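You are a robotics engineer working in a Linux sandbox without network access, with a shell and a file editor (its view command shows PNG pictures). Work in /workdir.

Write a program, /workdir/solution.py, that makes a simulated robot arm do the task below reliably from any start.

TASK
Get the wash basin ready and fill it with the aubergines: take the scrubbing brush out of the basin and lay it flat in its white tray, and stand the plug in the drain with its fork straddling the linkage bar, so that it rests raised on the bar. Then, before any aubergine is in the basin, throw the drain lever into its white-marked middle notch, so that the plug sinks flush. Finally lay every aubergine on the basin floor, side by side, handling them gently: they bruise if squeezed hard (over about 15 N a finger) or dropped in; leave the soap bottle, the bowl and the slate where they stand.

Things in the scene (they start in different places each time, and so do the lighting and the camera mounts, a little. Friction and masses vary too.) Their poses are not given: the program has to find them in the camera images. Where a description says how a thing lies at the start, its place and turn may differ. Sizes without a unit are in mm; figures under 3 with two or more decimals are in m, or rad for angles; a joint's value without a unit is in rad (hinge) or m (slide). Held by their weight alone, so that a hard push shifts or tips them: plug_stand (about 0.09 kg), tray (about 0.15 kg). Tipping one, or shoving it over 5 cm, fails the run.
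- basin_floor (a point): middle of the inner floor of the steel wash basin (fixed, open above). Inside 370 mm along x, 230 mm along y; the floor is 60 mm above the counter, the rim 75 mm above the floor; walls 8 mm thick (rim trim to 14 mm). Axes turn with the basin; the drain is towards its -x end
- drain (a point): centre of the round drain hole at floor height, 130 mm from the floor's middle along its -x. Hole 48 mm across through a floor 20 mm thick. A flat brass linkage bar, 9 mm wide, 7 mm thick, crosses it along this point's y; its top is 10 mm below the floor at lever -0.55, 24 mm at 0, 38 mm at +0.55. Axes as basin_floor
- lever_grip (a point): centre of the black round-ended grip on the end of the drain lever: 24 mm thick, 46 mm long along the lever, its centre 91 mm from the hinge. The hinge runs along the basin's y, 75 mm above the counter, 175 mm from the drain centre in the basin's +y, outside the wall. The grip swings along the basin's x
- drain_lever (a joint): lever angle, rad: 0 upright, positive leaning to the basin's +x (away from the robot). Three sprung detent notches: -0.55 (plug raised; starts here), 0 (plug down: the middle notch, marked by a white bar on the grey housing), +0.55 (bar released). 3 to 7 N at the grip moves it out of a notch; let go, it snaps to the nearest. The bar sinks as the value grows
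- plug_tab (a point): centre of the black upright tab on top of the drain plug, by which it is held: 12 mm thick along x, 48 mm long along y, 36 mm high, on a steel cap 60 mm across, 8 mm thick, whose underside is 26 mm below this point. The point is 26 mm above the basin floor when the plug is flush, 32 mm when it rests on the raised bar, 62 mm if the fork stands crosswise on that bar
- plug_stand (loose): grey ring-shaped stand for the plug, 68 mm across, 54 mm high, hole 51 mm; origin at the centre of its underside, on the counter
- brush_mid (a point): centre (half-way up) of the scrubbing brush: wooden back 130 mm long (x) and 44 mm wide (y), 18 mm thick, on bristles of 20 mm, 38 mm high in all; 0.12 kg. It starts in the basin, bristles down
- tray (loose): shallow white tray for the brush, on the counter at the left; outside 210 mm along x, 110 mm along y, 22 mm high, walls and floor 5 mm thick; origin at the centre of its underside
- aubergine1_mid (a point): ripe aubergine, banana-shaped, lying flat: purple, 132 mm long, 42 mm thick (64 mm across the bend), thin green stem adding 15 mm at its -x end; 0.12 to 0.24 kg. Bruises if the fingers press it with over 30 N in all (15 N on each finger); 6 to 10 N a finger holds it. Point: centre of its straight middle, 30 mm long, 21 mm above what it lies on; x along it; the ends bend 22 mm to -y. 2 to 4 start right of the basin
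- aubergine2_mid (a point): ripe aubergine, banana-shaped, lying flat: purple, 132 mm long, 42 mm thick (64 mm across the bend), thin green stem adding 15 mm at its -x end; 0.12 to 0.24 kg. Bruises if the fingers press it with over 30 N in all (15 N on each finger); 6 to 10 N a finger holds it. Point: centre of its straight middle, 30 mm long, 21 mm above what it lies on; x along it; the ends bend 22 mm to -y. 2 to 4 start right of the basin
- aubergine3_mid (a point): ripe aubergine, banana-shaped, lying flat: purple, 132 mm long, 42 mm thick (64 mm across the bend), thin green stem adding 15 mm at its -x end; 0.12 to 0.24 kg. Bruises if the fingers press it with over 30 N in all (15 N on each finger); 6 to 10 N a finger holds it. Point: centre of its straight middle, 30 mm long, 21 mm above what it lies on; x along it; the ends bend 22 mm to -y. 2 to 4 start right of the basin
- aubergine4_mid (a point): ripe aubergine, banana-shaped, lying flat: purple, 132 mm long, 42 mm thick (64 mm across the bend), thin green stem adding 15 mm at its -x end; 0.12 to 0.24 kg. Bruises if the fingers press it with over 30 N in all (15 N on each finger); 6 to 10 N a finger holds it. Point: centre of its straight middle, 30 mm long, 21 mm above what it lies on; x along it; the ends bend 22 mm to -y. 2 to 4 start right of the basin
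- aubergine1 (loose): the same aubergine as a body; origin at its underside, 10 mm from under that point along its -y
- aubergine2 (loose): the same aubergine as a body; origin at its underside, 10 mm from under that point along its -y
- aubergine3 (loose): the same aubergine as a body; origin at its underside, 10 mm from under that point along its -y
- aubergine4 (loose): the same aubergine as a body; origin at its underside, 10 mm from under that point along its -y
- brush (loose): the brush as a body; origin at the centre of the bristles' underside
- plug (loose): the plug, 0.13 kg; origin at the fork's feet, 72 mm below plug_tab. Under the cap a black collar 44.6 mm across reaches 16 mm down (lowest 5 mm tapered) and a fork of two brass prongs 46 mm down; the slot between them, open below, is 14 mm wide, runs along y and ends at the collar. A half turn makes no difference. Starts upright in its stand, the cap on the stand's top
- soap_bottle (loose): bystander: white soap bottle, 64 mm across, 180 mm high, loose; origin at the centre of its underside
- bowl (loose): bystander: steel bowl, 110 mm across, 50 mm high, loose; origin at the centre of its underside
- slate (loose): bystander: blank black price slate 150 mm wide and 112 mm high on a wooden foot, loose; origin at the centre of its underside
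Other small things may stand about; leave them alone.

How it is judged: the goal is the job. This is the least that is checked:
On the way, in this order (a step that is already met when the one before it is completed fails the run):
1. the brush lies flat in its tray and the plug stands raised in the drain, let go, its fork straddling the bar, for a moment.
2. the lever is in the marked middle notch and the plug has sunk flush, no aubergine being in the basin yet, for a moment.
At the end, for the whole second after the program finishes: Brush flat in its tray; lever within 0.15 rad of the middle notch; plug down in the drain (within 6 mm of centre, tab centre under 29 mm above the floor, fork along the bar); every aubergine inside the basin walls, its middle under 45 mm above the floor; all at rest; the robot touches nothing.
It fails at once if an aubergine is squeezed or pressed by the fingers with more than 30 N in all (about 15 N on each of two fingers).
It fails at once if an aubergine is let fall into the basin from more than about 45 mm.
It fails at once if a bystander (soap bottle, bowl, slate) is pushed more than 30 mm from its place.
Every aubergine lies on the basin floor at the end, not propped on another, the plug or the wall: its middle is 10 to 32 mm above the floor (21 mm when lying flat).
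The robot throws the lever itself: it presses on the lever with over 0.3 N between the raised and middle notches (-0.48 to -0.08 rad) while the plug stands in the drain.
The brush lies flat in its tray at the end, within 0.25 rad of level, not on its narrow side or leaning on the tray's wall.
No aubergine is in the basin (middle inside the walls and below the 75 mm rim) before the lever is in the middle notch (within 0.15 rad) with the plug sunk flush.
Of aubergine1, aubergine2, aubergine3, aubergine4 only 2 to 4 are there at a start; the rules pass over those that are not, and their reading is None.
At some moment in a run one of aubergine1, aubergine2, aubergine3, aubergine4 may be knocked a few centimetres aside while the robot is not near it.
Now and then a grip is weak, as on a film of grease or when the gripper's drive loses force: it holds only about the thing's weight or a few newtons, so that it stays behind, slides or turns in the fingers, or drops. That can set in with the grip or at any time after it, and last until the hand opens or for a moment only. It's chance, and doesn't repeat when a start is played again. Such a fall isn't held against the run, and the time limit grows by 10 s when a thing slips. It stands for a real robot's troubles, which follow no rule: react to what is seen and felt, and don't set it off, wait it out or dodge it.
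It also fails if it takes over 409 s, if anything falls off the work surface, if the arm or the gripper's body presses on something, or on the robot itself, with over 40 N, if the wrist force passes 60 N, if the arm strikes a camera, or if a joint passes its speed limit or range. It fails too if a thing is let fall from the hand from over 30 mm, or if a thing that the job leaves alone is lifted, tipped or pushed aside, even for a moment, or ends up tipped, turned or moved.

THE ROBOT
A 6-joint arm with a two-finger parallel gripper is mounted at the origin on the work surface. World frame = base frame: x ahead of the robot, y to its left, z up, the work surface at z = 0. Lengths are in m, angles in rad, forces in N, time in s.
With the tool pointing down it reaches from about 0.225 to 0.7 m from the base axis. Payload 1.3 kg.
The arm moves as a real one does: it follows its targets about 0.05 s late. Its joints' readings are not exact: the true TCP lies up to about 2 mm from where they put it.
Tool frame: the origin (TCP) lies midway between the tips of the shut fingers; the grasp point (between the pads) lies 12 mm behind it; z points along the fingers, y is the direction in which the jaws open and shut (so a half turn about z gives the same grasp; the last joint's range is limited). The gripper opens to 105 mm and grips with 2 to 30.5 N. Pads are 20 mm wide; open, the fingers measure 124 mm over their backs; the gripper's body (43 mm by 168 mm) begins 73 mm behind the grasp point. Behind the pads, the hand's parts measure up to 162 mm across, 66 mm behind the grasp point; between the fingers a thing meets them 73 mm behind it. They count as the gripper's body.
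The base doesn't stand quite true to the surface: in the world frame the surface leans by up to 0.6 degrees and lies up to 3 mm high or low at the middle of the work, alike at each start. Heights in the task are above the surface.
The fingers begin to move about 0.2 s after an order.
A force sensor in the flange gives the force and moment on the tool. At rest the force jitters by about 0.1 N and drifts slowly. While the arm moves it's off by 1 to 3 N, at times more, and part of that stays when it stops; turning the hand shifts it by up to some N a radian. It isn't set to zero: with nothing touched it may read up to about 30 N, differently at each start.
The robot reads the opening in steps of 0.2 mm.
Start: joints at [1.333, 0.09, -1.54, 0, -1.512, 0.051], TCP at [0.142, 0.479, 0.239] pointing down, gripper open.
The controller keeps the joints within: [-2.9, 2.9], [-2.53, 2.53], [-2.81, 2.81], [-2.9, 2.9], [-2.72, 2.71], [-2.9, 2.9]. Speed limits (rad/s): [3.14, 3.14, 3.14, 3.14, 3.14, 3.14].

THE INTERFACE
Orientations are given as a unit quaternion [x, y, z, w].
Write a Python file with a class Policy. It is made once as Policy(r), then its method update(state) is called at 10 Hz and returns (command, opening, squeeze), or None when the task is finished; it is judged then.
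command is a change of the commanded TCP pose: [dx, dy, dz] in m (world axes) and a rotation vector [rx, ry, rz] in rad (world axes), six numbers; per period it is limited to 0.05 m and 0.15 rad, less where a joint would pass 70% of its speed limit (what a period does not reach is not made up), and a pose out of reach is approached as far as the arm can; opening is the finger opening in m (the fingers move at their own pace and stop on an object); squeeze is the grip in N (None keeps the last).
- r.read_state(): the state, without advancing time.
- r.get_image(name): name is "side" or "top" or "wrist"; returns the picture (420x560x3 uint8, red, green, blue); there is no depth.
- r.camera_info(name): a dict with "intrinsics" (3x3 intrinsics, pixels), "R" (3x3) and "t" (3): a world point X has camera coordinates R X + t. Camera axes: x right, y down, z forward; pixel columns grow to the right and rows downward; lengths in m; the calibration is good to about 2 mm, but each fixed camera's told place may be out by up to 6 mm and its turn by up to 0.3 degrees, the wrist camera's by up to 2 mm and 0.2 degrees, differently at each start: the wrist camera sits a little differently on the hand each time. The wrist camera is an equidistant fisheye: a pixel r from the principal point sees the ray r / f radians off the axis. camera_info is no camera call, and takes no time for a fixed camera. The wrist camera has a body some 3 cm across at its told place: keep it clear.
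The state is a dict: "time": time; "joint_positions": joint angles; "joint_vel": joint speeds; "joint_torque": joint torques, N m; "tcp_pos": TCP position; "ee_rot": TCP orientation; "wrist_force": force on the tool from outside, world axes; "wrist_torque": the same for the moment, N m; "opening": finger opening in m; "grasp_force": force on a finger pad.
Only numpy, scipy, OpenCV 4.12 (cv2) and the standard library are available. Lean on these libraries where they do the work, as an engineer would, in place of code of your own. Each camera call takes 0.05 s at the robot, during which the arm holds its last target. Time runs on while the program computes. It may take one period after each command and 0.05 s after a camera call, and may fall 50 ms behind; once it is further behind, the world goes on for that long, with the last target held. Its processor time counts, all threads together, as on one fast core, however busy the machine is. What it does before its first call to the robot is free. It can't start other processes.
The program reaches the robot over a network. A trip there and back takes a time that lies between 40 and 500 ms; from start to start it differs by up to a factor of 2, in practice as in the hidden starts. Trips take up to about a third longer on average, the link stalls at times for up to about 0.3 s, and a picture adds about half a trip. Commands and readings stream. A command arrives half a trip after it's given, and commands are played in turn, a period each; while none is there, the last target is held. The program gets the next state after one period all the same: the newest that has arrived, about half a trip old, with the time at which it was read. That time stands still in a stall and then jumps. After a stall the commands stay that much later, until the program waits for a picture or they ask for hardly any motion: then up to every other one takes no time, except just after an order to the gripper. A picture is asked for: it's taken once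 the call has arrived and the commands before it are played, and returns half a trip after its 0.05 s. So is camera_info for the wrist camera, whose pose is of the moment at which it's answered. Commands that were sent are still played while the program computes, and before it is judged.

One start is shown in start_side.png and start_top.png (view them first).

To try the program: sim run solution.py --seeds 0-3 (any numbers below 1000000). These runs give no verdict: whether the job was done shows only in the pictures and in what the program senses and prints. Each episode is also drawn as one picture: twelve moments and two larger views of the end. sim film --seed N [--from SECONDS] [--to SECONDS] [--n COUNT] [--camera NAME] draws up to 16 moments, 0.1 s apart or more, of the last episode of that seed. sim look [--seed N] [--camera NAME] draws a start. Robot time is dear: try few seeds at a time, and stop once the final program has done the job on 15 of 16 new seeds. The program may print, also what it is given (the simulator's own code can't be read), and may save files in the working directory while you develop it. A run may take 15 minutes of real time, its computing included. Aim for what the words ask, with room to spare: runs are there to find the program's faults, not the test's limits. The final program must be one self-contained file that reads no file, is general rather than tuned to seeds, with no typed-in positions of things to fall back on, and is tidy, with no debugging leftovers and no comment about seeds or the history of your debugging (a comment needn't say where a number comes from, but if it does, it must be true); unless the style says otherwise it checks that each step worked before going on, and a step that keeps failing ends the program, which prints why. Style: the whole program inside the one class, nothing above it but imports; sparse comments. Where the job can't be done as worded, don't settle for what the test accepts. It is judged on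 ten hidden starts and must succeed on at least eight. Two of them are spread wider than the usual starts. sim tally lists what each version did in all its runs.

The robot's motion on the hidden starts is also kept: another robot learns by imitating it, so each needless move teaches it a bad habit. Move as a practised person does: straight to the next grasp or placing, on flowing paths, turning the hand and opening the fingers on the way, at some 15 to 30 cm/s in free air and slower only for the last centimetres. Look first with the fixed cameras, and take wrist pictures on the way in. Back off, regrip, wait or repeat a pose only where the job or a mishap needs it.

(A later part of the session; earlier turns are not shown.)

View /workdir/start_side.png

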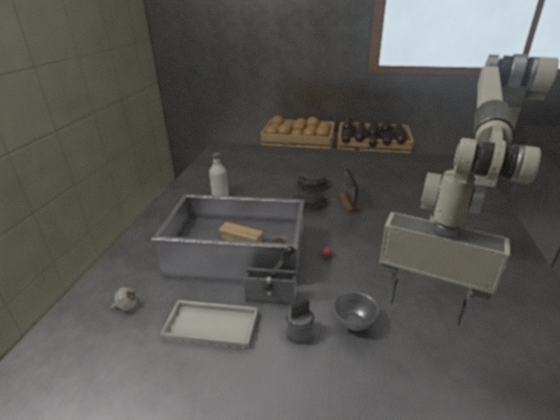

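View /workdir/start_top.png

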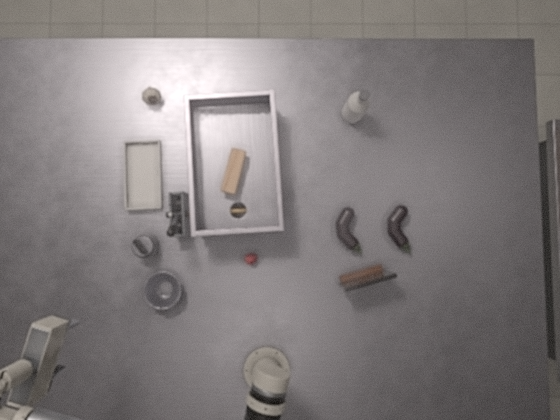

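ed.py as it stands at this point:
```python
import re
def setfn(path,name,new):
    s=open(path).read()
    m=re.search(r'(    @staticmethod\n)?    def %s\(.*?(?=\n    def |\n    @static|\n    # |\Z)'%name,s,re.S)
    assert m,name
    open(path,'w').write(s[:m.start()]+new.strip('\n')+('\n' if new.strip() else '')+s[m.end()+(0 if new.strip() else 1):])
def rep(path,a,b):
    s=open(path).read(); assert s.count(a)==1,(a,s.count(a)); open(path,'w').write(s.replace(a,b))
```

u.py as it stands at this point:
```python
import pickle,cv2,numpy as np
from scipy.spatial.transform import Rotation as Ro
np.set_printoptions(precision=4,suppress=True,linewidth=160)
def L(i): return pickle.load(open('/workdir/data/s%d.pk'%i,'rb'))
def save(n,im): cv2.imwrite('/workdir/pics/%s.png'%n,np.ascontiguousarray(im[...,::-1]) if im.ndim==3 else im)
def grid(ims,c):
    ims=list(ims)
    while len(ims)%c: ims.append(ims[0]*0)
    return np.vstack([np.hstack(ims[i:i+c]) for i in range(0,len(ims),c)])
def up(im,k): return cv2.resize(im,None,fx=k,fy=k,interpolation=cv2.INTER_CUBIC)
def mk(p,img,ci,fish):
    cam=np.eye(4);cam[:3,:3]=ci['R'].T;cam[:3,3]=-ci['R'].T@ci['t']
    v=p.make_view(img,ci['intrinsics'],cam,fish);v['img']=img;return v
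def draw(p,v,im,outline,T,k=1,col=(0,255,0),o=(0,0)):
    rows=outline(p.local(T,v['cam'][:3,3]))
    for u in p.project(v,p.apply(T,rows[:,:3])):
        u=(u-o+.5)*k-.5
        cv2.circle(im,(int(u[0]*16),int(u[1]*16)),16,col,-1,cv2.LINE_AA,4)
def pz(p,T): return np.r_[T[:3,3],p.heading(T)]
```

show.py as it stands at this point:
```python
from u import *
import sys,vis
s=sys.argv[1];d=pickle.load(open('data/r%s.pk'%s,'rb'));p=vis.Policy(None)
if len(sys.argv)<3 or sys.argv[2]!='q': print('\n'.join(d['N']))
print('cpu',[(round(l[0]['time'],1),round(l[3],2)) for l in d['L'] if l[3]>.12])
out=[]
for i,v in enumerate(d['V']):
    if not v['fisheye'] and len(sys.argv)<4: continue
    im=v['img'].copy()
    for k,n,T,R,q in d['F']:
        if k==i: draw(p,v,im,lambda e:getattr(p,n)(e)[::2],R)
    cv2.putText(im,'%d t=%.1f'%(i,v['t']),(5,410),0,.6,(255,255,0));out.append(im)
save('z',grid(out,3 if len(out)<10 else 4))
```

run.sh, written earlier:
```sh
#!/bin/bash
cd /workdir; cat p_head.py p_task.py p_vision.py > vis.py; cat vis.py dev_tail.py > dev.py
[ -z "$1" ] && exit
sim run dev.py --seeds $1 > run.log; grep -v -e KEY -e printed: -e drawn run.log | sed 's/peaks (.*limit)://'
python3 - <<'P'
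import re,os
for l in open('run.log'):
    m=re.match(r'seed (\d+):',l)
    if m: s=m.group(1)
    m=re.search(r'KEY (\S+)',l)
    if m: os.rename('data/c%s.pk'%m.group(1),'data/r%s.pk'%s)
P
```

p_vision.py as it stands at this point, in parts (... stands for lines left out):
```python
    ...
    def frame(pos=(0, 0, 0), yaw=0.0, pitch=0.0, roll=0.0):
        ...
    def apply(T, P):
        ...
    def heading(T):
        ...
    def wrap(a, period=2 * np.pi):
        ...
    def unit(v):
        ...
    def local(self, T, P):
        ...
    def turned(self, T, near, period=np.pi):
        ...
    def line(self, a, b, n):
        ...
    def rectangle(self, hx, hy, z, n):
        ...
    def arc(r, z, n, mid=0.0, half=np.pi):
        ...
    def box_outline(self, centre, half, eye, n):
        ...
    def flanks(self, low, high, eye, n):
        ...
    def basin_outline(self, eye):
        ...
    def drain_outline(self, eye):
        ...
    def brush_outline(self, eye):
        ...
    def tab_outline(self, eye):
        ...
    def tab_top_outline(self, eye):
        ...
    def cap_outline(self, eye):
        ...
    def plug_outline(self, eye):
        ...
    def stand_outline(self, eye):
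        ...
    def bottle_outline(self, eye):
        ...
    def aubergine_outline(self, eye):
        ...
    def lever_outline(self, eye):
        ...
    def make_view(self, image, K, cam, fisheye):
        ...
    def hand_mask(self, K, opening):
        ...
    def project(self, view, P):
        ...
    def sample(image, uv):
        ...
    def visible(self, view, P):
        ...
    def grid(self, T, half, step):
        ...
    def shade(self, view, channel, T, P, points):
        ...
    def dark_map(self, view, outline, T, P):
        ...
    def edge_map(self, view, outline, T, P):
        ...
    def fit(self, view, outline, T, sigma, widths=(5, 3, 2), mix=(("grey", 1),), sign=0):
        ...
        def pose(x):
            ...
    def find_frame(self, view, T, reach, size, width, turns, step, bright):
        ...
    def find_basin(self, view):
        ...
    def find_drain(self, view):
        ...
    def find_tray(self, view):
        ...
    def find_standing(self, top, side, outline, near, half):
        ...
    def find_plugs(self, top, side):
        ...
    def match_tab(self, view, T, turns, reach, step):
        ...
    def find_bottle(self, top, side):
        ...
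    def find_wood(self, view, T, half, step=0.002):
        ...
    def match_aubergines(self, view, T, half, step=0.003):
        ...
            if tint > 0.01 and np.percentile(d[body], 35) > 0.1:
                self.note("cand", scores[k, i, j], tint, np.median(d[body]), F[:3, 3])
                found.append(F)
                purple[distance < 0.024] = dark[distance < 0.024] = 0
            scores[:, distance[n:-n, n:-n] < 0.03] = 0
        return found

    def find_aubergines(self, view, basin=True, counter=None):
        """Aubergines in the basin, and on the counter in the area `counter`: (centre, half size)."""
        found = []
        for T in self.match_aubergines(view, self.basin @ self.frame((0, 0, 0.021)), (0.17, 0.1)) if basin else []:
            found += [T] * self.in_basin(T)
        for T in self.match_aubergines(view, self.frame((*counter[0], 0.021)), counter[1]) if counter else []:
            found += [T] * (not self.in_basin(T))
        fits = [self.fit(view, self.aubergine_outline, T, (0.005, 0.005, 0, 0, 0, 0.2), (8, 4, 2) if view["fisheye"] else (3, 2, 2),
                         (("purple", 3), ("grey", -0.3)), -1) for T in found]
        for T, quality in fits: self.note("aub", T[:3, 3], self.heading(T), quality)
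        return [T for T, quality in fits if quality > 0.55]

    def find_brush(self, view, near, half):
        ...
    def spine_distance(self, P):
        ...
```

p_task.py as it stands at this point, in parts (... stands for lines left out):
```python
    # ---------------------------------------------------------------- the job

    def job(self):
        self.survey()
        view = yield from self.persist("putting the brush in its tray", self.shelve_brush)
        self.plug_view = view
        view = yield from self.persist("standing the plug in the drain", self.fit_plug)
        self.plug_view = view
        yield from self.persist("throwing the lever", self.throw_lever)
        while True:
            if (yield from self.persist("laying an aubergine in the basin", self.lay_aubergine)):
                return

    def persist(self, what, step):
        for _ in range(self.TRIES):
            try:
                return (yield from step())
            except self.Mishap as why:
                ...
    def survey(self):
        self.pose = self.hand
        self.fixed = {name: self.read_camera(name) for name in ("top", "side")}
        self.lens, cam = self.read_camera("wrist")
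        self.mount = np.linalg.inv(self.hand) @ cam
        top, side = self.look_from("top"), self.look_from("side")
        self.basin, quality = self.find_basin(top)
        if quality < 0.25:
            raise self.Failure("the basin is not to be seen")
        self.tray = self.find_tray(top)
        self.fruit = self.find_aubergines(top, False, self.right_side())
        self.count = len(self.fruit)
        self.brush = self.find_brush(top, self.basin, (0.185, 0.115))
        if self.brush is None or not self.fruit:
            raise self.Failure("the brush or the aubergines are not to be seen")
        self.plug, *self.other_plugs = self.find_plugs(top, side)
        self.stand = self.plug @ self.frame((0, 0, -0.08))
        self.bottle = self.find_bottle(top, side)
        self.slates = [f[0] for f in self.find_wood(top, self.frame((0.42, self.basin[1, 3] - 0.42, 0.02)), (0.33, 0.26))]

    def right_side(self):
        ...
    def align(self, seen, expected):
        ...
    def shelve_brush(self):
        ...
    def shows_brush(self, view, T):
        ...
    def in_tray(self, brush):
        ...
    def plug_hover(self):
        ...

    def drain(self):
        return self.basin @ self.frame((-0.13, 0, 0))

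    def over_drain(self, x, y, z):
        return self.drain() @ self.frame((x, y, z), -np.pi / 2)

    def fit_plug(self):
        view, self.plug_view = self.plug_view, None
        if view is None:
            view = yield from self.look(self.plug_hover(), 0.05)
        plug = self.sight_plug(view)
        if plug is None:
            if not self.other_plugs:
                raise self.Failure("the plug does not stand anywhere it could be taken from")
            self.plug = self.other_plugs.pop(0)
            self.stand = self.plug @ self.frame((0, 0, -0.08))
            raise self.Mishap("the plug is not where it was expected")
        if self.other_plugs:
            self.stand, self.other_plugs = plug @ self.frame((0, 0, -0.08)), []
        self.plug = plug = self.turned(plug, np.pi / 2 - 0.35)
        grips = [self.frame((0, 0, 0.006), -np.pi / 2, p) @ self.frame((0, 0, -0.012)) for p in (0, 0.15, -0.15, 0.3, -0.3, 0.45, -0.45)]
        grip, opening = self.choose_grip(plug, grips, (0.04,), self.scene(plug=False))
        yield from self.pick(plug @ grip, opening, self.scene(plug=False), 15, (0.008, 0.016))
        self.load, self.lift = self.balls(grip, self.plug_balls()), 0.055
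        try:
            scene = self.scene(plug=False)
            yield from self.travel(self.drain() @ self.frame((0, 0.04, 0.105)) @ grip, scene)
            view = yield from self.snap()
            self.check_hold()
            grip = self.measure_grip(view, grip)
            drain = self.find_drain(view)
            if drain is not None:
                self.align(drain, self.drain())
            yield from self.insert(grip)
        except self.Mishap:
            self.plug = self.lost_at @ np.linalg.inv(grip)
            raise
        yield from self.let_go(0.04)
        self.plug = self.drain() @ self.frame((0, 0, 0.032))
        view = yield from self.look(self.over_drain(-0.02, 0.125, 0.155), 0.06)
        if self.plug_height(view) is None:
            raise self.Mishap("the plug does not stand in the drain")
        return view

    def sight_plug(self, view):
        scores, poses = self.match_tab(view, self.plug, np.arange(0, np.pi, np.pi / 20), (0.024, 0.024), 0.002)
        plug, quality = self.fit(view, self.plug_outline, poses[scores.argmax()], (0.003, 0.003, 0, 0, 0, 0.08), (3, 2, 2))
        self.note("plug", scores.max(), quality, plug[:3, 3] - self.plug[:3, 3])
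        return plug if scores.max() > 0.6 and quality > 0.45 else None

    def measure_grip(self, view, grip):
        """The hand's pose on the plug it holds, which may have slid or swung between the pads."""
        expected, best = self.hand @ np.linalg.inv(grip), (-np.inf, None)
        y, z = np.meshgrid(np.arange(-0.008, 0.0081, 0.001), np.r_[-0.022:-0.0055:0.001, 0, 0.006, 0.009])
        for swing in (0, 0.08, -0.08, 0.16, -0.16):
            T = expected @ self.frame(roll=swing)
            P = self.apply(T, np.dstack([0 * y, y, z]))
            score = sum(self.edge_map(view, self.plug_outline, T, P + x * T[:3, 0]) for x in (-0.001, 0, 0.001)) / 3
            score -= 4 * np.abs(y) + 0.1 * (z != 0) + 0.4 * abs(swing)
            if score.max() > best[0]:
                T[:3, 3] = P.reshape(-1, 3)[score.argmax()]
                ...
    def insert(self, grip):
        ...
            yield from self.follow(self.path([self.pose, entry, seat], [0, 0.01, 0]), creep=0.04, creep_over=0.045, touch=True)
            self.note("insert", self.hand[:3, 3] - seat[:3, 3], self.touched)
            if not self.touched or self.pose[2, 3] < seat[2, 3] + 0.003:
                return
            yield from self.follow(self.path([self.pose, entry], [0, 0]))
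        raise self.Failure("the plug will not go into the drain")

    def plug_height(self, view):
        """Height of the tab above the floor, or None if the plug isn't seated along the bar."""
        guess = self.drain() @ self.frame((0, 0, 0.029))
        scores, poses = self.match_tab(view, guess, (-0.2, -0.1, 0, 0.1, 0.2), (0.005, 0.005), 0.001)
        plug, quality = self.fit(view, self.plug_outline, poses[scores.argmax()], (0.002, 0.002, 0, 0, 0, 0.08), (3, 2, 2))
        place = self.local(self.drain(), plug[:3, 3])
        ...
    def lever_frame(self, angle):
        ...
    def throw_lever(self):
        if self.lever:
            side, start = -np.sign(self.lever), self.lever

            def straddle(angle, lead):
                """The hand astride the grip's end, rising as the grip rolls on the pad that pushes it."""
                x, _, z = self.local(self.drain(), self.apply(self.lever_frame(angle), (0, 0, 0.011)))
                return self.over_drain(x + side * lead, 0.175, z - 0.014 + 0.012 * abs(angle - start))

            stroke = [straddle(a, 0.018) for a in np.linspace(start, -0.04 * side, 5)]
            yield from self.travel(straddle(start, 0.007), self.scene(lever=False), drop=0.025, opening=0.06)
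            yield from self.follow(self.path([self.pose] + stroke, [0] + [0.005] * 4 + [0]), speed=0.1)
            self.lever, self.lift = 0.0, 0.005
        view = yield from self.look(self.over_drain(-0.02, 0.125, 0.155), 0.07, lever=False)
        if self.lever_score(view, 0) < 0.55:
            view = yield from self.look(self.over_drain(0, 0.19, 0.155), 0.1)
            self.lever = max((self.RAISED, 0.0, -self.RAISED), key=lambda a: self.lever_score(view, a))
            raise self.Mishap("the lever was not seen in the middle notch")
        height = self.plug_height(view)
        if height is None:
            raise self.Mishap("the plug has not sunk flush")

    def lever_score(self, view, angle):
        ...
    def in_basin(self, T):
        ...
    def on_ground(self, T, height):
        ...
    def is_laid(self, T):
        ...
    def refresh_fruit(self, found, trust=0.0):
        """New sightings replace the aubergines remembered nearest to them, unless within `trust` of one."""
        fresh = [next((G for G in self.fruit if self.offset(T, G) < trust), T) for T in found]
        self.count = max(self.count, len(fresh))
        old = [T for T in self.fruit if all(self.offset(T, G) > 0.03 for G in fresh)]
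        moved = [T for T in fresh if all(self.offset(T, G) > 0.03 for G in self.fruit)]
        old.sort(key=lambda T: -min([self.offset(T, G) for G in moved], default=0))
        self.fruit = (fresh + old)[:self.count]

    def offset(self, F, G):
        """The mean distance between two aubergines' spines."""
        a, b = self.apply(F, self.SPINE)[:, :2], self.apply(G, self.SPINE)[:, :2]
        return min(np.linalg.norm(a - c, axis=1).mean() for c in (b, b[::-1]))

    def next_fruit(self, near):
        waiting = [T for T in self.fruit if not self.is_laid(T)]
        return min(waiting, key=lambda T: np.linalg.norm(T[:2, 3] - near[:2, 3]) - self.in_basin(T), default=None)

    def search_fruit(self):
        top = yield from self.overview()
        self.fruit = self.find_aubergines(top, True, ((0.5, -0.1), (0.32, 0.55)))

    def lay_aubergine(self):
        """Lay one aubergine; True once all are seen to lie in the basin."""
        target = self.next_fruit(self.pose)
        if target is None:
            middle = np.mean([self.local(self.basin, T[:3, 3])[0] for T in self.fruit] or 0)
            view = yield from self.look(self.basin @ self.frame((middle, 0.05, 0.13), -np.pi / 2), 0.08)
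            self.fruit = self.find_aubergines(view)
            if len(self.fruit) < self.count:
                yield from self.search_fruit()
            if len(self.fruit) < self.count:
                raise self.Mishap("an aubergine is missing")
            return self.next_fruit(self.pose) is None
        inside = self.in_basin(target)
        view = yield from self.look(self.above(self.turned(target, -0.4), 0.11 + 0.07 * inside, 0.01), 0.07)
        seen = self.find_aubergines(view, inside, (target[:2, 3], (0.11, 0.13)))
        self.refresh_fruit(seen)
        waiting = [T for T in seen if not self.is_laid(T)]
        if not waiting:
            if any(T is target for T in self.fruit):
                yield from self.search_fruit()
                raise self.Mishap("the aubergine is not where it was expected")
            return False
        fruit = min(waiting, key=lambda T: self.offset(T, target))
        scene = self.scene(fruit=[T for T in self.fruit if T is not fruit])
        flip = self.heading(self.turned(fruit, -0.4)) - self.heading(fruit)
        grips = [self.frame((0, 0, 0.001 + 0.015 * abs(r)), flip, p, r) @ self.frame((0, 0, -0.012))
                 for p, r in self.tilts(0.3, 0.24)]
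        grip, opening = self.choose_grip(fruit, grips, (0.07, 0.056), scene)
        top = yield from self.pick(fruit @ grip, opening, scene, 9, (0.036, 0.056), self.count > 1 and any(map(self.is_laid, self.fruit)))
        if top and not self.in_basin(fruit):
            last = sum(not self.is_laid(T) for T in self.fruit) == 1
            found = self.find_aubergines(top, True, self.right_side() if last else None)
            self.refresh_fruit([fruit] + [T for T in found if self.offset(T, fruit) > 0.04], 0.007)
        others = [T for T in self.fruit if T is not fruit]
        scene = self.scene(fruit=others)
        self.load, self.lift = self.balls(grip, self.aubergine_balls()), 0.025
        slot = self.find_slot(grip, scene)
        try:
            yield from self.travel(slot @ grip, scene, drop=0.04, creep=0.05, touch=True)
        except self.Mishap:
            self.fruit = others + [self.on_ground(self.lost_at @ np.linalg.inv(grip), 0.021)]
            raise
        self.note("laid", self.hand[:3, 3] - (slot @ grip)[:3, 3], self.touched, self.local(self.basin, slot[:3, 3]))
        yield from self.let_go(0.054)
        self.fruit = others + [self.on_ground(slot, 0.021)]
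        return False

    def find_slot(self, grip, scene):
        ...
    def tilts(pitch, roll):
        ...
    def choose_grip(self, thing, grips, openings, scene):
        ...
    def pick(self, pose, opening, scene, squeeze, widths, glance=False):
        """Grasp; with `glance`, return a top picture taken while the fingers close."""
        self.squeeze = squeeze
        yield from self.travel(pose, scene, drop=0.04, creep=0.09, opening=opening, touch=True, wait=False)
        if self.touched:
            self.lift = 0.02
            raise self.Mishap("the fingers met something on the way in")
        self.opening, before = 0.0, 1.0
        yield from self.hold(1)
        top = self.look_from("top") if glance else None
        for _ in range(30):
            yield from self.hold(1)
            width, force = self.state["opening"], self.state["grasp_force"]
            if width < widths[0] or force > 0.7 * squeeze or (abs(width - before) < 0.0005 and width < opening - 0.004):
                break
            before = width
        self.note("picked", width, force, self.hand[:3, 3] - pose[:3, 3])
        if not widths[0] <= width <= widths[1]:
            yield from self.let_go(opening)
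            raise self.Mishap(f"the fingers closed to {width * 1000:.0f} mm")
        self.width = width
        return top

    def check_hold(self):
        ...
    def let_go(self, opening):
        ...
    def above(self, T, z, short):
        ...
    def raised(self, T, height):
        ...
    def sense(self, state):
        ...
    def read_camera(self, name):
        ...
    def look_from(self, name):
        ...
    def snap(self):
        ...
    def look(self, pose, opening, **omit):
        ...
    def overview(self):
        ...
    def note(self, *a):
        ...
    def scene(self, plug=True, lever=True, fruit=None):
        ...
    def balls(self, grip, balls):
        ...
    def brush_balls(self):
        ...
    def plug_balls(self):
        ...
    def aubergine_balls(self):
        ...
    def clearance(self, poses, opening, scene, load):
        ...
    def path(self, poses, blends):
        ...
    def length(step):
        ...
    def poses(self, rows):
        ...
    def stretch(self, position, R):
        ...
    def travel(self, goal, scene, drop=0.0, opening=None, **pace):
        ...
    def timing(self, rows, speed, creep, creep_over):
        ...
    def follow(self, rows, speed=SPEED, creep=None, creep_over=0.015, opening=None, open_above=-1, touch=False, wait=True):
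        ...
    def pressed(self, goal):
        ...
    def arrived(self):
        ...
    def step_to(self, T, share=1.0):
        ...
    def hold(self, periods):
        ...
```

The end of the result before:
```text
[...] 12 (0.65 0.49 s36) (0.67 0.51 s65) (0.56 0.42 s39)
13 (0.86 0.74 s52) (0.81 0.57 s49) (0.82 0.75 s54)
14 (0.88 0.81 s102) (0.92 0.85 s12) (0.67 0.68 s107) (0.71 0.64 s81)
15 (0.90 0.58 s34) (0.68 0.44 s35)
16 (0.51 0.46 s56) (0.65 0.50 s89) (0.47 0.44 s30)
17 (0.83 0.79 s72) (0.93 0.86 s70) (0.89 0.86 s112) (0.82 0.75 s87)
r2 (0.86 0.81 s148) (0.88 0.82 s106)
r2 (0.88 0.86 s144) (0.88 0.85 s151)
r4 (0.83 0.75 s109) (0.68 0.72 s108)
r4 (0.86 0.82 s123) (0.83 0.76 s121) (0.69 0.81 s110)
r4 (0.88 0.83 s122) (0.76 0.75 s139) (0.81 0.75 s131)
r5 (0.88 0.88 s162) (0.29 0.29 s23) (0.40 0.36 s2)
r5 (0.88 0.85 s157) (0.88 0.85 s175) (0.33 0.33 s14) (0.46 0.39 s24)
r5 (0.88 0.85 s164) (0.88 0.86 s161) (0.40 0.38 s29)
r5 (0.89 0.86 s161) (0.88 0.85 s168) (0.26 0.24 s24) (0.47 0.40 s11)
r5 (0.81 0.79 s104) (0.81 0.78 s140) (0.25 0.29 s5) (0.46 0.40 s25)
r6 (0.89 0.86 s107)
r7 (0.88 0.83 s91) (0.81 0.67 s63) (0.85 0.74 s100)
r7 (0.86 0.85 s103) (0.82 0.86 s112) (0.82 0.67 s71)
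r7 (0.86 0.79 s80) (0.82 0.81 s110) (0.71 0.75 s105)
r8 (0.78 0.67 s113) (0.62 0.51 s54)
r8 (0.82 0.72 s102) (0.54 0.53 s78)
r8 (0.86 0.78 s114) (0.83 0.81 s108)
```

```bash
cd /workdir; python3 - <<'E'
from ed import *
f='p_vision.py';t='p_task.py'
setfn(f,'find_aubergines','''
    def find_aubergines(self, view, basin=True, counter=None, least=0.55):
        """Aubergines in the basin, and on the counter in the area `counter` (centre, half size), surest first."""
        places, found = [], []
        if basin:
            places += filter(self.in_basin, self.match_aubergines(view, self.basin @ self.frame((0, 0, 0.021)), (0.17, 0.1)))
        if counter:
            places += itertools.filterfalse(self.in_basin, self.match_aubergines(view, self.frame((*counter[0], 0.021)), counter[1]))
        stem = self.line((0.06, -0.033, 0), (0.075, -0.044, 0), 4)[:, :3]
        for T in places:
            T, quality = self.fit(view, self.aubergine_outline, T, (0.005, 0.005, 0, 0, 0, 0.2),
                                  (8, 4, 2) if view["fisheye"] else (3, 2, 2), (("purple", 3), ("grey", -0.3)), -1)
            ends = self.sample(view["purple"], self.project(view, self.apply(T, [stem, stem * (-1, 1, 1)]))).min(1)
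            found.append((quality + min(3 * np.ptp(ends), 0.2), T))
            self.note("aub", T[:3, 3], self.heading(T), quality, found[-1][0])
        return [T for merit, T in sorted(found, key=lambda f: -f[0]) if merit > least]
''')
rep(t,'self.find_aubergines(top, False, self.right_side())','self.find_aubergines(top, False, self.right_side(), 0.4)[:4]')
rep(t,'''        self.count = max(self.count, len(fresh))
''','')
rep(t,'''self.find_aubergines(top, True, ((0.5, -0.1), (0.32, 0.55)))''','''self.find_aubergines(top, True, ((0.5, -0.1), (0.32, 0.55)), 0.45)[:self.count]''')
rep(t,'''        if top and not self.in_basin(fruit):
            last = sum(not self.is_laid(T) for T in self.fruit) == 1
            found = self.find_aubergines(top, True, self.right_side() if last else None)
            self.refresh_fruit([fruit] + [T for T in found if self.offset(T, fruit) > 0.04], 0.007)
''','''        if top:
            self.refresh_fruit([fruit] + self.find_aubergines(top), 0.007)
''')
rep(t,'self.count > 1 and any(map(self.is_laid, self.fruit)))','glance)')
rep(t,'''        top = yield from self.pick(fruit''','''        glance = not self.in_basin(fruit) and any(map(self.in_basin, self.fruit))
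        top = yield from self.pick(fruit''')
rep(t,'opening, scene, 9, (0.036','opening, scene, 8.5, (0.036')
rep(t,'''        self.opening, before = 0.0, 1.0
''','''        self.opening, before = 0.0, self.state
''')
rep(t,'''            if width < widths[0] or force > 0.7 * squeeze or (abs(width - before) < 0.0005 and width < opening - 0.004):
                break
            before = width
''','''            still = self.state["time"] > before["time"] + 0.05 and abs(width - before["opening"]) < 0.0005
            if width < widths[0] or (width < opening - 0.004 and still) or (width < widths[1] and force > 0.7 * squeeze):
                break
            before = self.state
''')
rep(t,'''            if any(T is target for T in self.fruit):
''','''            if any(T is target for T in self.fruit):
                self.doubtful.append(target)
''')
rep(t,'''        return min(waiting, key=lambda T: np.linalg.norm(T[:2, 3] - near[:2, 3]) - self.in_basin(T), default=None)''','''        return min(waiting, default=None, key=lambda T: np.linalg.norm(T[:2, 3] - self.pose[:2, 3]) - self.in_basin(T)
                   + 2 * sum(self.offset(T, G) < 0.02 for G in self.doubtful))''')
rep(t,'def next_fruit(self, near)','def next_fruit(self)')
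s=open(t).read().replace('next_fruit(self.pose)','next_fruit()');open(t,'w').write(s)
rep(t,'self.count = len(self.fruit)','self.count, self.doubtful = len(self.fruit), []')
E
cat > drop_tail.py <<'E'

_B2=Policy
class Policy(_B2):
    k=0;n=0
    def update(s,st):
        c=super().update(st)
        if c is not None and s.width is not None and s.width<.02 and s.k>=0:
            s.k+=1
            if s.k>s.when():
                s.k=-1; return c[0],.03,c[2]
        if s.k<0 and s.k>-3 and c is not None: s.k-=1; return c[0],.03,c[2]
        return c
    def when(s): return [9,14,19,23,27,30][int(s.basin[0,3]*1e3)%1+WHEN]
    def fit_plug(s):
        try: yield from super().fit_plug()
        except s.Mishap:
            x,y=s.lost_at[:2,3]
            yield from s.look(s.frame((x,y,.22),-np.pi/2),.1)
            s.look_from('top')
            yield from s.look(s.frame((x-.03,y,.2),0),.1)
            raise s.Failure('test')
E
cat > rund.sh <<'E'
#!/bin/bash
cd /workdir; (cat vis.py dev_tail.py; echo "WHEN=$2"; cat ${3:-drop_tail.py}) > devd$1.py
sim run devd$1.py --seeds $1 > rund$1.log; grep -v -e KEY -e printed: -e '1 run' rund$1.log | sed 's/peaks (.*limit)://'
mv data/c$(grep -o 'KEY .*' rund$1.log | cut -c5-).pk data/r$1.pk; rm devd$1.py
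E
chmod +x rund.sh; ./run.sh; ./rund.sh 10 0; ./rund.sh 11 1; ./rund.sh 12 3; ./rund.sh 13 4; python3 - <<'E'
from u import *
o=[]
for s in (10,11,12,13):
    d=pickle.load(open('data/r%d.pk'%s,'rb'));o+=[v['img'] for v in d['V'][-3:]]
save('z',grid(o,3))
E
```

View /workdir/pics/z.png

```text
seed 10: ran (21.94 s, 0.53 s of it while the program computed)
   {'wrist_N': 2.48, 'joint_speed': 0.41}
    Stopped: test.
seed 10 drawn, picture: /workdir/pics/film_35_10.png
seed 11: ran (20.32 s, 0.63 s of it while the program computed)
   {'wrist_N': 2.5, 'joint_speed': 0.43}
    Stopped: test.
seed 11 drawn, picture: /workdir/pics/film_36_11.png
seed 12: ran (22.13 s, 0.59 s of it while the program computed)
   {'wrist_N': 2.55, 'joint_speed': 0.43}
    Stopped: test.
seed 12 drawn, picture: /workdir/pics/film_37_12.png
seed 13: ran (22.52 s, 0.53 s of it while the program computed)
   {'wrist_N': 2.58, 'joint_speed': 0.43}
    Stopped: test.
seed 13 drawn, picture: /workdir/pics/film_38_13.png
```

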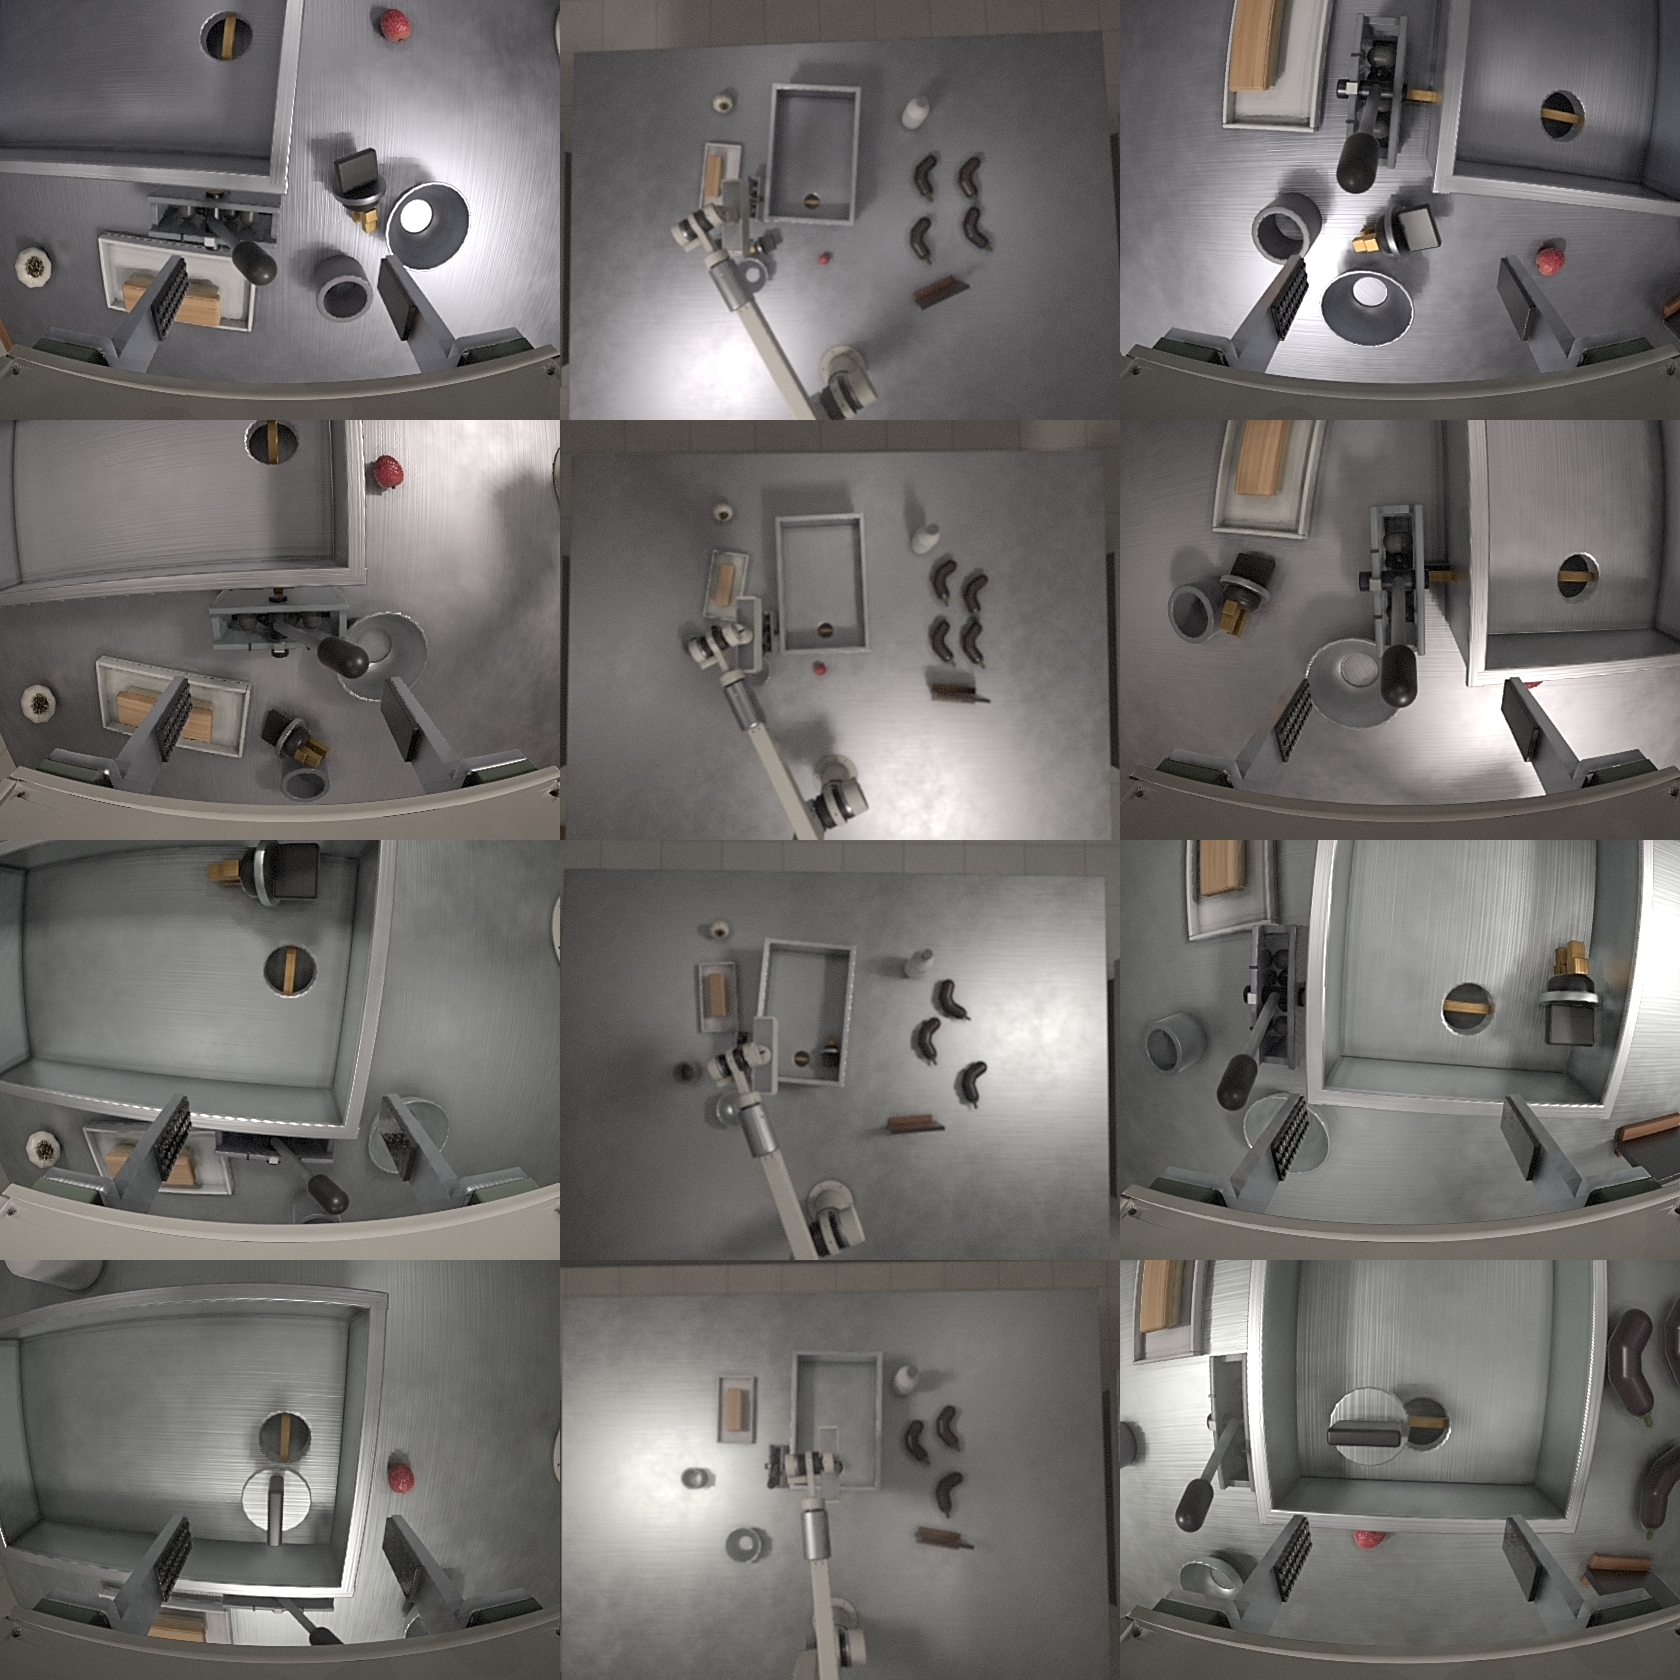

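```bash
cd /workdir; python3 - <<'E'
from ed import *
f='p_vision.py';t='p_task.py'
setfn(t,'job','''
    def job(self):
        self.survey()
        self.view = yield from self.persist("putting the brush in its tray", self.shelve_brush)
        self.view = yield from self.persist("standing the plug in the drain", self.fit_plug)
        yield from self.persist("throwing the lever", self.throw_lever)
        for _ in range(3 * self.count + 3):
            if (yield from self.persist("laying an aubergine in the basin", self.lay_aubergine)):
                return
        raise self.Failure("the aubergines will not stay side by side on the floor")
''')
setfn(t,'fit_plug','''
    def fit_plug(self):
        view, self.view = self.view, None
        reach = 0.024 if view else 0.05
        view = view or (yield from self.look(self.plug_hover(), 0.05))
        plug = self.sight_plug(view, reach)
        if plug is None:
            if not self.other_plugs:
                raise self.Failure("the plug does not stand anywhere it could be taken from")
            self.plug = self.other_plugs.pop(0)
            raise self.Mishap("the plug is not where it was expected")
        if self.other_plugs:
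            self.stand, self.other_plugs = plug @ self.frame((0, 0, -0.08)), []
        if not self.is_seated(view):
            yield from self.move_plug(plug)
        self.plug = self.drain() @ self.frame((0, 0, 0.032))
        view = yield from self.look(self.over_drain(-0.02, 0.125, 0.155), 0.06)
        if not self.is_seated(view):
            self.plug = self.raised(self.plug, 0.03)
            raise self.Mishap("the plug does not stand in the drain")
        return view

    def move_plug(self, plug):
        self.plug = plug = self.turned(plug, np.pi / 2 - 0.35)
        scene = self.scene(plug=False)
        grips = [self.frame((0, 0, 0.006), -np.pi / 2, pitch) @ self.frame((0, 0, -0.012))
                 for pitch in (0, 0.15, -0.15, 0.3, -0.3, 0.45, -0.45)]
        grip, opening = self.choose_grip(plug, grips, (0.04,), scene)
        yield from self.pick(plug @ grip, opening, scene, 15, (0.008, 0.016))
        self.load, self.lift = self.balls(grip, self.plug_balls()), 0.055
        try:
            yield from self.travel(self.drain() @ self.frame((0, 0.04, 0.105)) @ grip, scene)
            view = yield from self.snap()
            self.check_hold()
            grip = self.measure_grip(view, grip)
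            drain = self.find_drain(view)
            if drain is not None:
                self.align(drain, self.drain())
            yield from self.insert(grip)
        except self.Mishap:
            self.plug = self.plug_at(self.lost_at @ np.linalg.inv(grip))
            raise
        yield from self.let_go(0.04)

    def plug_at(self, T):
        """The plug upright at T's place: in its stand, or on the feet of its fork."""
        in_stand = np.linalg.norm(T[:2, 3] - self.stand[:2, 3]) < 0.015
        on_bar = np.linalg.norm(T[:2, 3] - self.drain()[:2, 3]) < 0.012
        return self.on_ground(T, 0.08 if in_stand else 0.062 if on_bar else 0.072)
''')
setfn(t,'sight_plug','''
    def sight_plug(self, view, reach):
        scores, poses = self.match_tab(view, self.plug, np.arange(0, np.pi, np.pi / 20), (reach, reach), 0.002)
        plug, quality = self.fit(view, self.plug_outline, poses[scores.argmax()], (0.003, 0.003, 0, 0, 0, 0.08), (3, 2, 2))
        self.note("plug", scores.max(), quality, plug[:3, 3] - self.plug[:3, 3])
        return plug if scores.max() > 0.7 and quality > 0.5 else None
''')
setfn(t,'plug_height','''
    def is_seated(self, view):
        """Whether the plug is down in the drain with its fork along the bar."""
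        guess = self.drain() @ self.frame((0, 0, 0.029))
        if not self.in_basin(self.plug):
            return False
        scores, poses = self.match_tab(view, guess, (-0.2, -0.1, 0, 0.1, 0.2), (0.005, 0.005), 0.001)
        plug, quality = self.fit(view, self.plug_outline, poses[scores.argmax()], (0.002, 0.002, 0, 0, 0, 0.08), (3, 2, 2))
        self.note("seated", scores.max(), quality, self.local(guess, plug[:3, 3]), self.heading(plug) - self.heading(guess))
        return scores.max() > 0.7 and quality > 0.55 and np.linalg.norm(plug[:2, 3] - guess[:2, 3]) < 0.007

    def sinking(self, before, after):
        """How far the plug has sunk between two pictures from one place, by the change in its size."""
        def patch(view, depth, half):
            P = self.grid(self.drain() @ self.frame((0, 0, 0.032 - depth)), (half, half), 0.0004)
            plan = self.sample(view["grey"], self.project(view, P))
            return plan - cv2.GaussianBlur(plan, (0, 0), 5)

        plug = patch(before, 0, 0.033)
        disc = cv2.circle(np.zeros_like(plug), (len(plug) // 2,) * 2, 80, 1, -1)
        return max((0, 0.002, 0.004, 0.006, 0.008), key=lambda depth: cv2.matchTemplate(
            patch(after, depth, 0.037), plug, cv2.TM_CCORR_NORMED, mask=disc).max())
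''')
rep(t,'''        height = self.plug_height(view)
        if height is None:
            raise self.Mishap("the plug has not sunk flush")
''','''        self.note("sunk", self.sinking(self.view, view))
        if self.sinking(self.view, view) < 0.002:
            yield from self.travel(self.over_drain(0, 0, 0.043), self.scene(plug=False), drop=0.02, opening=0.0,
                                   creep=0.02, touch=True)
            self.lift = 0.01
            raise self.Mishap("the plug had not sunk and was pressed down")
        self.plug = self.drain() @ self.frame((0, 0, 0.026))
''')
E
./run.sh 10-21; cat > sm.sh <<'E'
for s in "$@"; do echo "== $s"; python3 show.py $s | grep -e align -e held -e 'drain ' -e insert -e seated -e lever -e sunk -e ' plug ' -e 'grip [1-9]' -e 'travel -' -e 'laid.*\] 1.0' | cut -c1-120; done
E
bash sm.sh $(seq 10 21)
```

```text
seed 10: ran (69.92 s, 1.25 s of it while the program computed)
   {'wrist_N': 12.56, 'joint_speed': 0.42}
    31.0 s, laying an aubergine in the basin: it slipped from the fingers.
    Done.
seed 11: ran (61.53 s, 1.16 s of it while the program computed)
   {'wrist_N': 13.59, 'joint_speed': 0.42}
    Done.
seed 12: ran (60.8 s, 1.23 s of it while the program computed)
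   {'wrist_N': 11.99, 'joint_speed': 0.41}
    14.4 s, standing the plug in the drain: it slipped from the fingers.
    Done.
seed 13: ran (55.37 s, 0.96 s of it while the program computed)
   {'wrist_N': 13.3, 'joint_speed': 0.45}
    6.6 s, putting the brush in its tray: it slipped from the fingers.
    Done.
seed 14: ran (66.97 s, 1.28 s of it while the program computed)
   {'wrist_N': 13.17, 'joint_speed': 0.45}
    14.7 s, standing the plug in the drain: it slipped from the fingers.
    Done.
seed 15: ran (46.07 s, 0.82 s of it while the program computed)
   {'wrist_N': 14.47, 'joint_speed': 0.41}
    Done.
seed 16: ran (56.01 s, 0.87 s of it while the program computed)
   {'wrist_N': 11.26, 'joint_speed': 0.44}
    Done.
seed 17: ran (64.57 s, 1.21 s of it while the program computed)
   {'wrist_N': 14.47, 'joint_speed': 0.65}
    Done.
seed 18: ran (44.21 s, 0.92 s of it while the program computed)
   {'wrist_N': 13.53, 'joint_speed': 0.41}
    Done.
seed 19: ran (52.93 s, 1.19 s of it while the program computed)
   {'wrist_N': 12.41, 'joint_speed': 0.43}
    Done.
seed 20: ran (58.83 s, 1.0 s of it while the program computed)
   {'wrist_N': 13.25, 'joint_speed': 0.43}
    Done.
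seed 21: ran (43.63 s, 0.81 s of it while the program computed)
   {'wrist_N': 10.64, 'joint_speed': 0.41}
    Done.
12 run
== 10
5.4 align [ 0.0041  0.0032 -0.    ]
13.5 plug 1.3017 0.8077 [-0.0026 -0.0061 -0.    ]
18.3 held 0.6733 [-0.     0.001 -0.   ] [0.0012 0.0012 0.    ] [-0.0017 -0.      0.    ] 0.8333
18.3 drain 1.8299 0.825 [ 0.0006 -0.0023 -0.    ]
18.3 align [ 0.0004 -0.0023 -0.    ]
20.3 insert [-0.0003 -0.      0.0003] 0.0
22.5 seated 1.4031 1.0 [-0.0017  0.001  -0.    ] -0.0046
25.4 lever 0.0 0.9944 0.9987
25.4 sunk 0.006
== 11
4.5 align [0.0046 0.0026 0.    ]
11.3 plug 1.4112 0.8228 [-0.0008 -0.0005 -0.    ]
16.5 held 0.6639 [0. 0. 0.] [-0.0008 -0.0003 -0.    ] [ 0.0142 -0.      0.    ] 0.7609
16.5 drain 1.8101 0.85 [ 0.0012  0.0041 -0.    ]
16.5 align [ 0.001   0.0042 -0.    ]
18.4 insert [-0.0007 -0.0004 -0.0014] 0.0
20.3 seated 1.1087 0.962 [-0.0027 -0.0008  0.    ] 0.0105
23.2 lever 0.0 0.9807 0.9864
23.2 sunk 0.006
== 12
4.7 align [ 0.0022 -0.0035 -0.    ]
12.1 plug 1.1208 0.859 [-0.006  -0.0011  0.    ]
15.7 plug 1.1604 0.9241 [-0.0002  0.0002 -0.    ]
21.5 held 0.6788 [-0.     0.001 -0.   ] [ 0.0006  0.0007 -0.    ] [-0.0021 -0.      0.    ] 0.913
21.5 drain 1.9547 0.975 [-0.0024 -0.0009  0.    ]
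21.5 align [-0.0025 -0.0007  0.    ]
23.6 insert [-0.0004 -0.0004 -0.001 ] 0.0
25.7 seated 1.373 1.0 [-0.0025 -0.0018  0.    ] -0.001
28.6 lever 0.0 0.9713 0.9732
28.6 sunk 0.006
== 13
4.5 align [-0.0051 -0.0039  0.    ]
15.4 plug 1.2344 0.7123 [ 0.0026  0.0233 -0.    ]
20.3 held 0.623 [ 0.     0.001 -0.   ] [-0.0012  0.0005  0.    ] [-0.0072 -0.      0.    ] 0.7826
20.3 drain 1.8979 0.8875 [-0.0015 -0.0012  0.    ]
20.3 align [-0.0016 -0.0012  0.    ]
22.4 insert [-0.0003  0.0003 -0.0011] 0.0
24.5 seated 1.4143 1.0 [-0.0021  0.0002 -0.    ] 0.0016
27.4 lever 0.0 0.9988 0.9999
27.4 sunk 0.006
== 14
4.7 align [ 0.001  -0.0057  0.    ]
12.3 plug 1.127 0.962 [-0.0005  0.0008 -0.    ]
15.8 plug 0.9912 0.962 [-0.0012 -0.0001 -0.    ]
20.4 held 0.6076 [ 0.    -0.002  0.   ] [-0.001  -0.0015 -0.    ] [ 0.0096 -0.     -0.    ] 0.8511
20.4 drain 1.9175 0.9875 [-0.003   0.0032  0.    ]
20.4 align [-0.0032  0.0029  0.    ]
22.4 insert [-0.0004  0.0001 -0.0009] 0.0
24.5 seated 1.153 1.0 [-0.0017 -0.0001 -0.    ] 0.0002
27.5 lever 0.0 0.9023 0.969
27.5 sunk 0.008
== 15
4.8 align [0.0022 0.0018 0.    ]
12.7 plug 1.2856 0.962 [-0.0006 -0.0054 -0.    ]
17.4 held 0.4993 [0.    0.002 0.   ] [ 0.0017  0.002  -0.    ] [ 0.0089  0.     -0.    ] 0.898
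17.4 drain 1.8895 0.925 [-0.0009 -0.0006  0.    ]
17.4 align [-0.001  -0.0005  0.    ]
19.3 insert [-0.0002 -0.      0.0005] 0.0
21.4 seated 1.2532 0.9873 [-0.0017 -0.0018 -0.    ] -0.0009
24.2 lever 0.0 0.993 0.9985
24.2 sunk 0.008
36.8 grip 1.0 0.0 0.013 0.002
== 16
4.9 align [0.0043 0.0069 0.    ]
12.1 plug 0.8402 0.9103 [-0.0054  0.0005  0.    ]
17.9 held 0.6272 [ 0.    -0.001 -0.   ] [ 0.0005 -0.0006  0.    ] [ 0.0005 -0.      0.    ] 0.9091
17.9 drain 1.9039 0.9375 [-0.0039  0.0017  0.    ]
17.9 align [-0.0038  0.0019  0.    ]
19.9 insert [-0.0007 -0.0001 -0.0006] 0.0
22.1 seated 1.3852 1.0 [-0.003  -0.0014 -0.    ] -0.0072
25.0 lever 0.0 0.9348 0.9654
25.0 sunk 0.004
33.1 laid [ 0.0023 -0.0001  0.0032] 1.0 [-0.068  -0.      0.0225]
42.7 laid [ 0.0019 -0.0005  0.0036] 1.0 [0.001  0.     0.0225]
== 17
4.9 align [ 0.0089 -0.0021  0.    ]
12.3 plug 1.3085 0.8533 [-0.0085  0.0054 -0.    ]
17.8 held 0.7445 [-0.    -0.001 -0.   ] [-0.0001 -0.0008  0.    ] [-0.0024 -0.      0.    ] 0.75
17.8 drain 1.908 0.8375 [-0.0039 -0.0027  0.    ]
17.8 align [-0.0038 -0.0029  0.    ]
19.9 insert [-0.0007 -0.0002 -0.0005] 0.0
22.0 seated 1.4023 1.0 [-0.0023 -0.0006  0.    ] -0.0007
25.0 lever 0.0 0.9104 0.9833
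25.0 sunk 0.008
28.0 grip 23.0 0.0 0.0089 -0.0106
42.2 laid [ 0.0016 -0.0002  0.0031] 1.0 [-0.005  -0.      0.0225]
51.5 laid [ 0.0019 -0.0005  0.0062] 1.0 [0.058  0.     0.0225]
== 18
4.1 align [-0.0023 -0.0003 -0.    ]
11.2 plug 1.3582 0.8861 [-0.0035  0.0011  0.    ]
16.3 held 0.6831 [ 0.     0.001 -0.   ] [-0.0002  0.0004  0.    ] [ 0.017  0.    -0.   ] 0.7727
16.3 drain 1.7756 0.825 [0.0045 0.0022 0.    ]
16.3 align [0.0043 0.0026 0.    ]
18.3 insert [-0.0003 -0.0003 -0.0009] 0.0
20.3 seated 1.1711 0.9494 [-0.0023 -0.0019  0.    ] 0.002
23.1 lever 0.0 0.9578 0.982
23.1 sunk 0.006
== 19
4.8 align [-0.004  -0.0025  0.    ]
11.9 plug 1.2827 0.9359 [ 0.0003  0.0008 -0.    ]
16.8 held 0.5749 [ 0.    -0.001 -0.   ] [ 0.0003 -0.0002 -0.    ] [ 0.0066 -0.     -0.    ] 0.7727
16.8 drain 1.9358 0.95 [-0.0033 -0.0008 -0.    ]
16.8 align [-0.0034 -0.0005 -0.    ]
18.8 insert [-0.0005 -0.     -0.0009] 0.0
20.8 seated 1.3797 0.9873 [-0.0017 -0.0012 -0.    ] -0.001
23.6 lever 0.0 0.9938 0.9979
23.6 sunk 0.006
== 20
4.8 align [0.0008 0.0041 0.    ]
12.8 plug 1.2806 0.9103 [-0.0031 -0.0026 -0.    ]
20.7 held 0.6237 [-0.    -0.001  0.   ] [-0.0006 -0.0011 -0.    ] [-0.0198 -0.      0.    ] 0.9318
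20.7 drain 1.8341 0.8625 [-0.0011  0.0004 -0.    ]
20.7 align [-0.0011  0.0004 -0.    ]
22.7 insert [-0.0006 -0.0004 -0.001 ] 0.0
25.0 seated 1.3436 1.0 [-0.0019 -0.0012  0.    ] 0.0035
27.9 lever 0.0 0.9888 0.9951
27.9 sunk 0.006
== 21
4.5 align [-0.0038 -0.0044 -0.    ]
11.5 plug 1.1812 0.8354 [-0.0007 -0.0024 -0.    ]
16.6 held 0.7401 [-0.    -0.001 -0.   ] [-0.0004 -0.0011 -0.    ] [ 0.0082 -0.     -0.    ] 0.7273
16.6 drain 1.8813 0.9 [-0.0048 -0.0007  0.    ]
16.6 align [-0.0048 -0.0002  0.    ]
18.5 insert [-0.0002 -0.      0.0002] 0.0
20.5 seated 1.3987 1.0 [-0.0018 -0.001  -0.    ] 0.0083
23.4 lever 0.0 0.9459 0.9723
23.4 sunk 0.008
```

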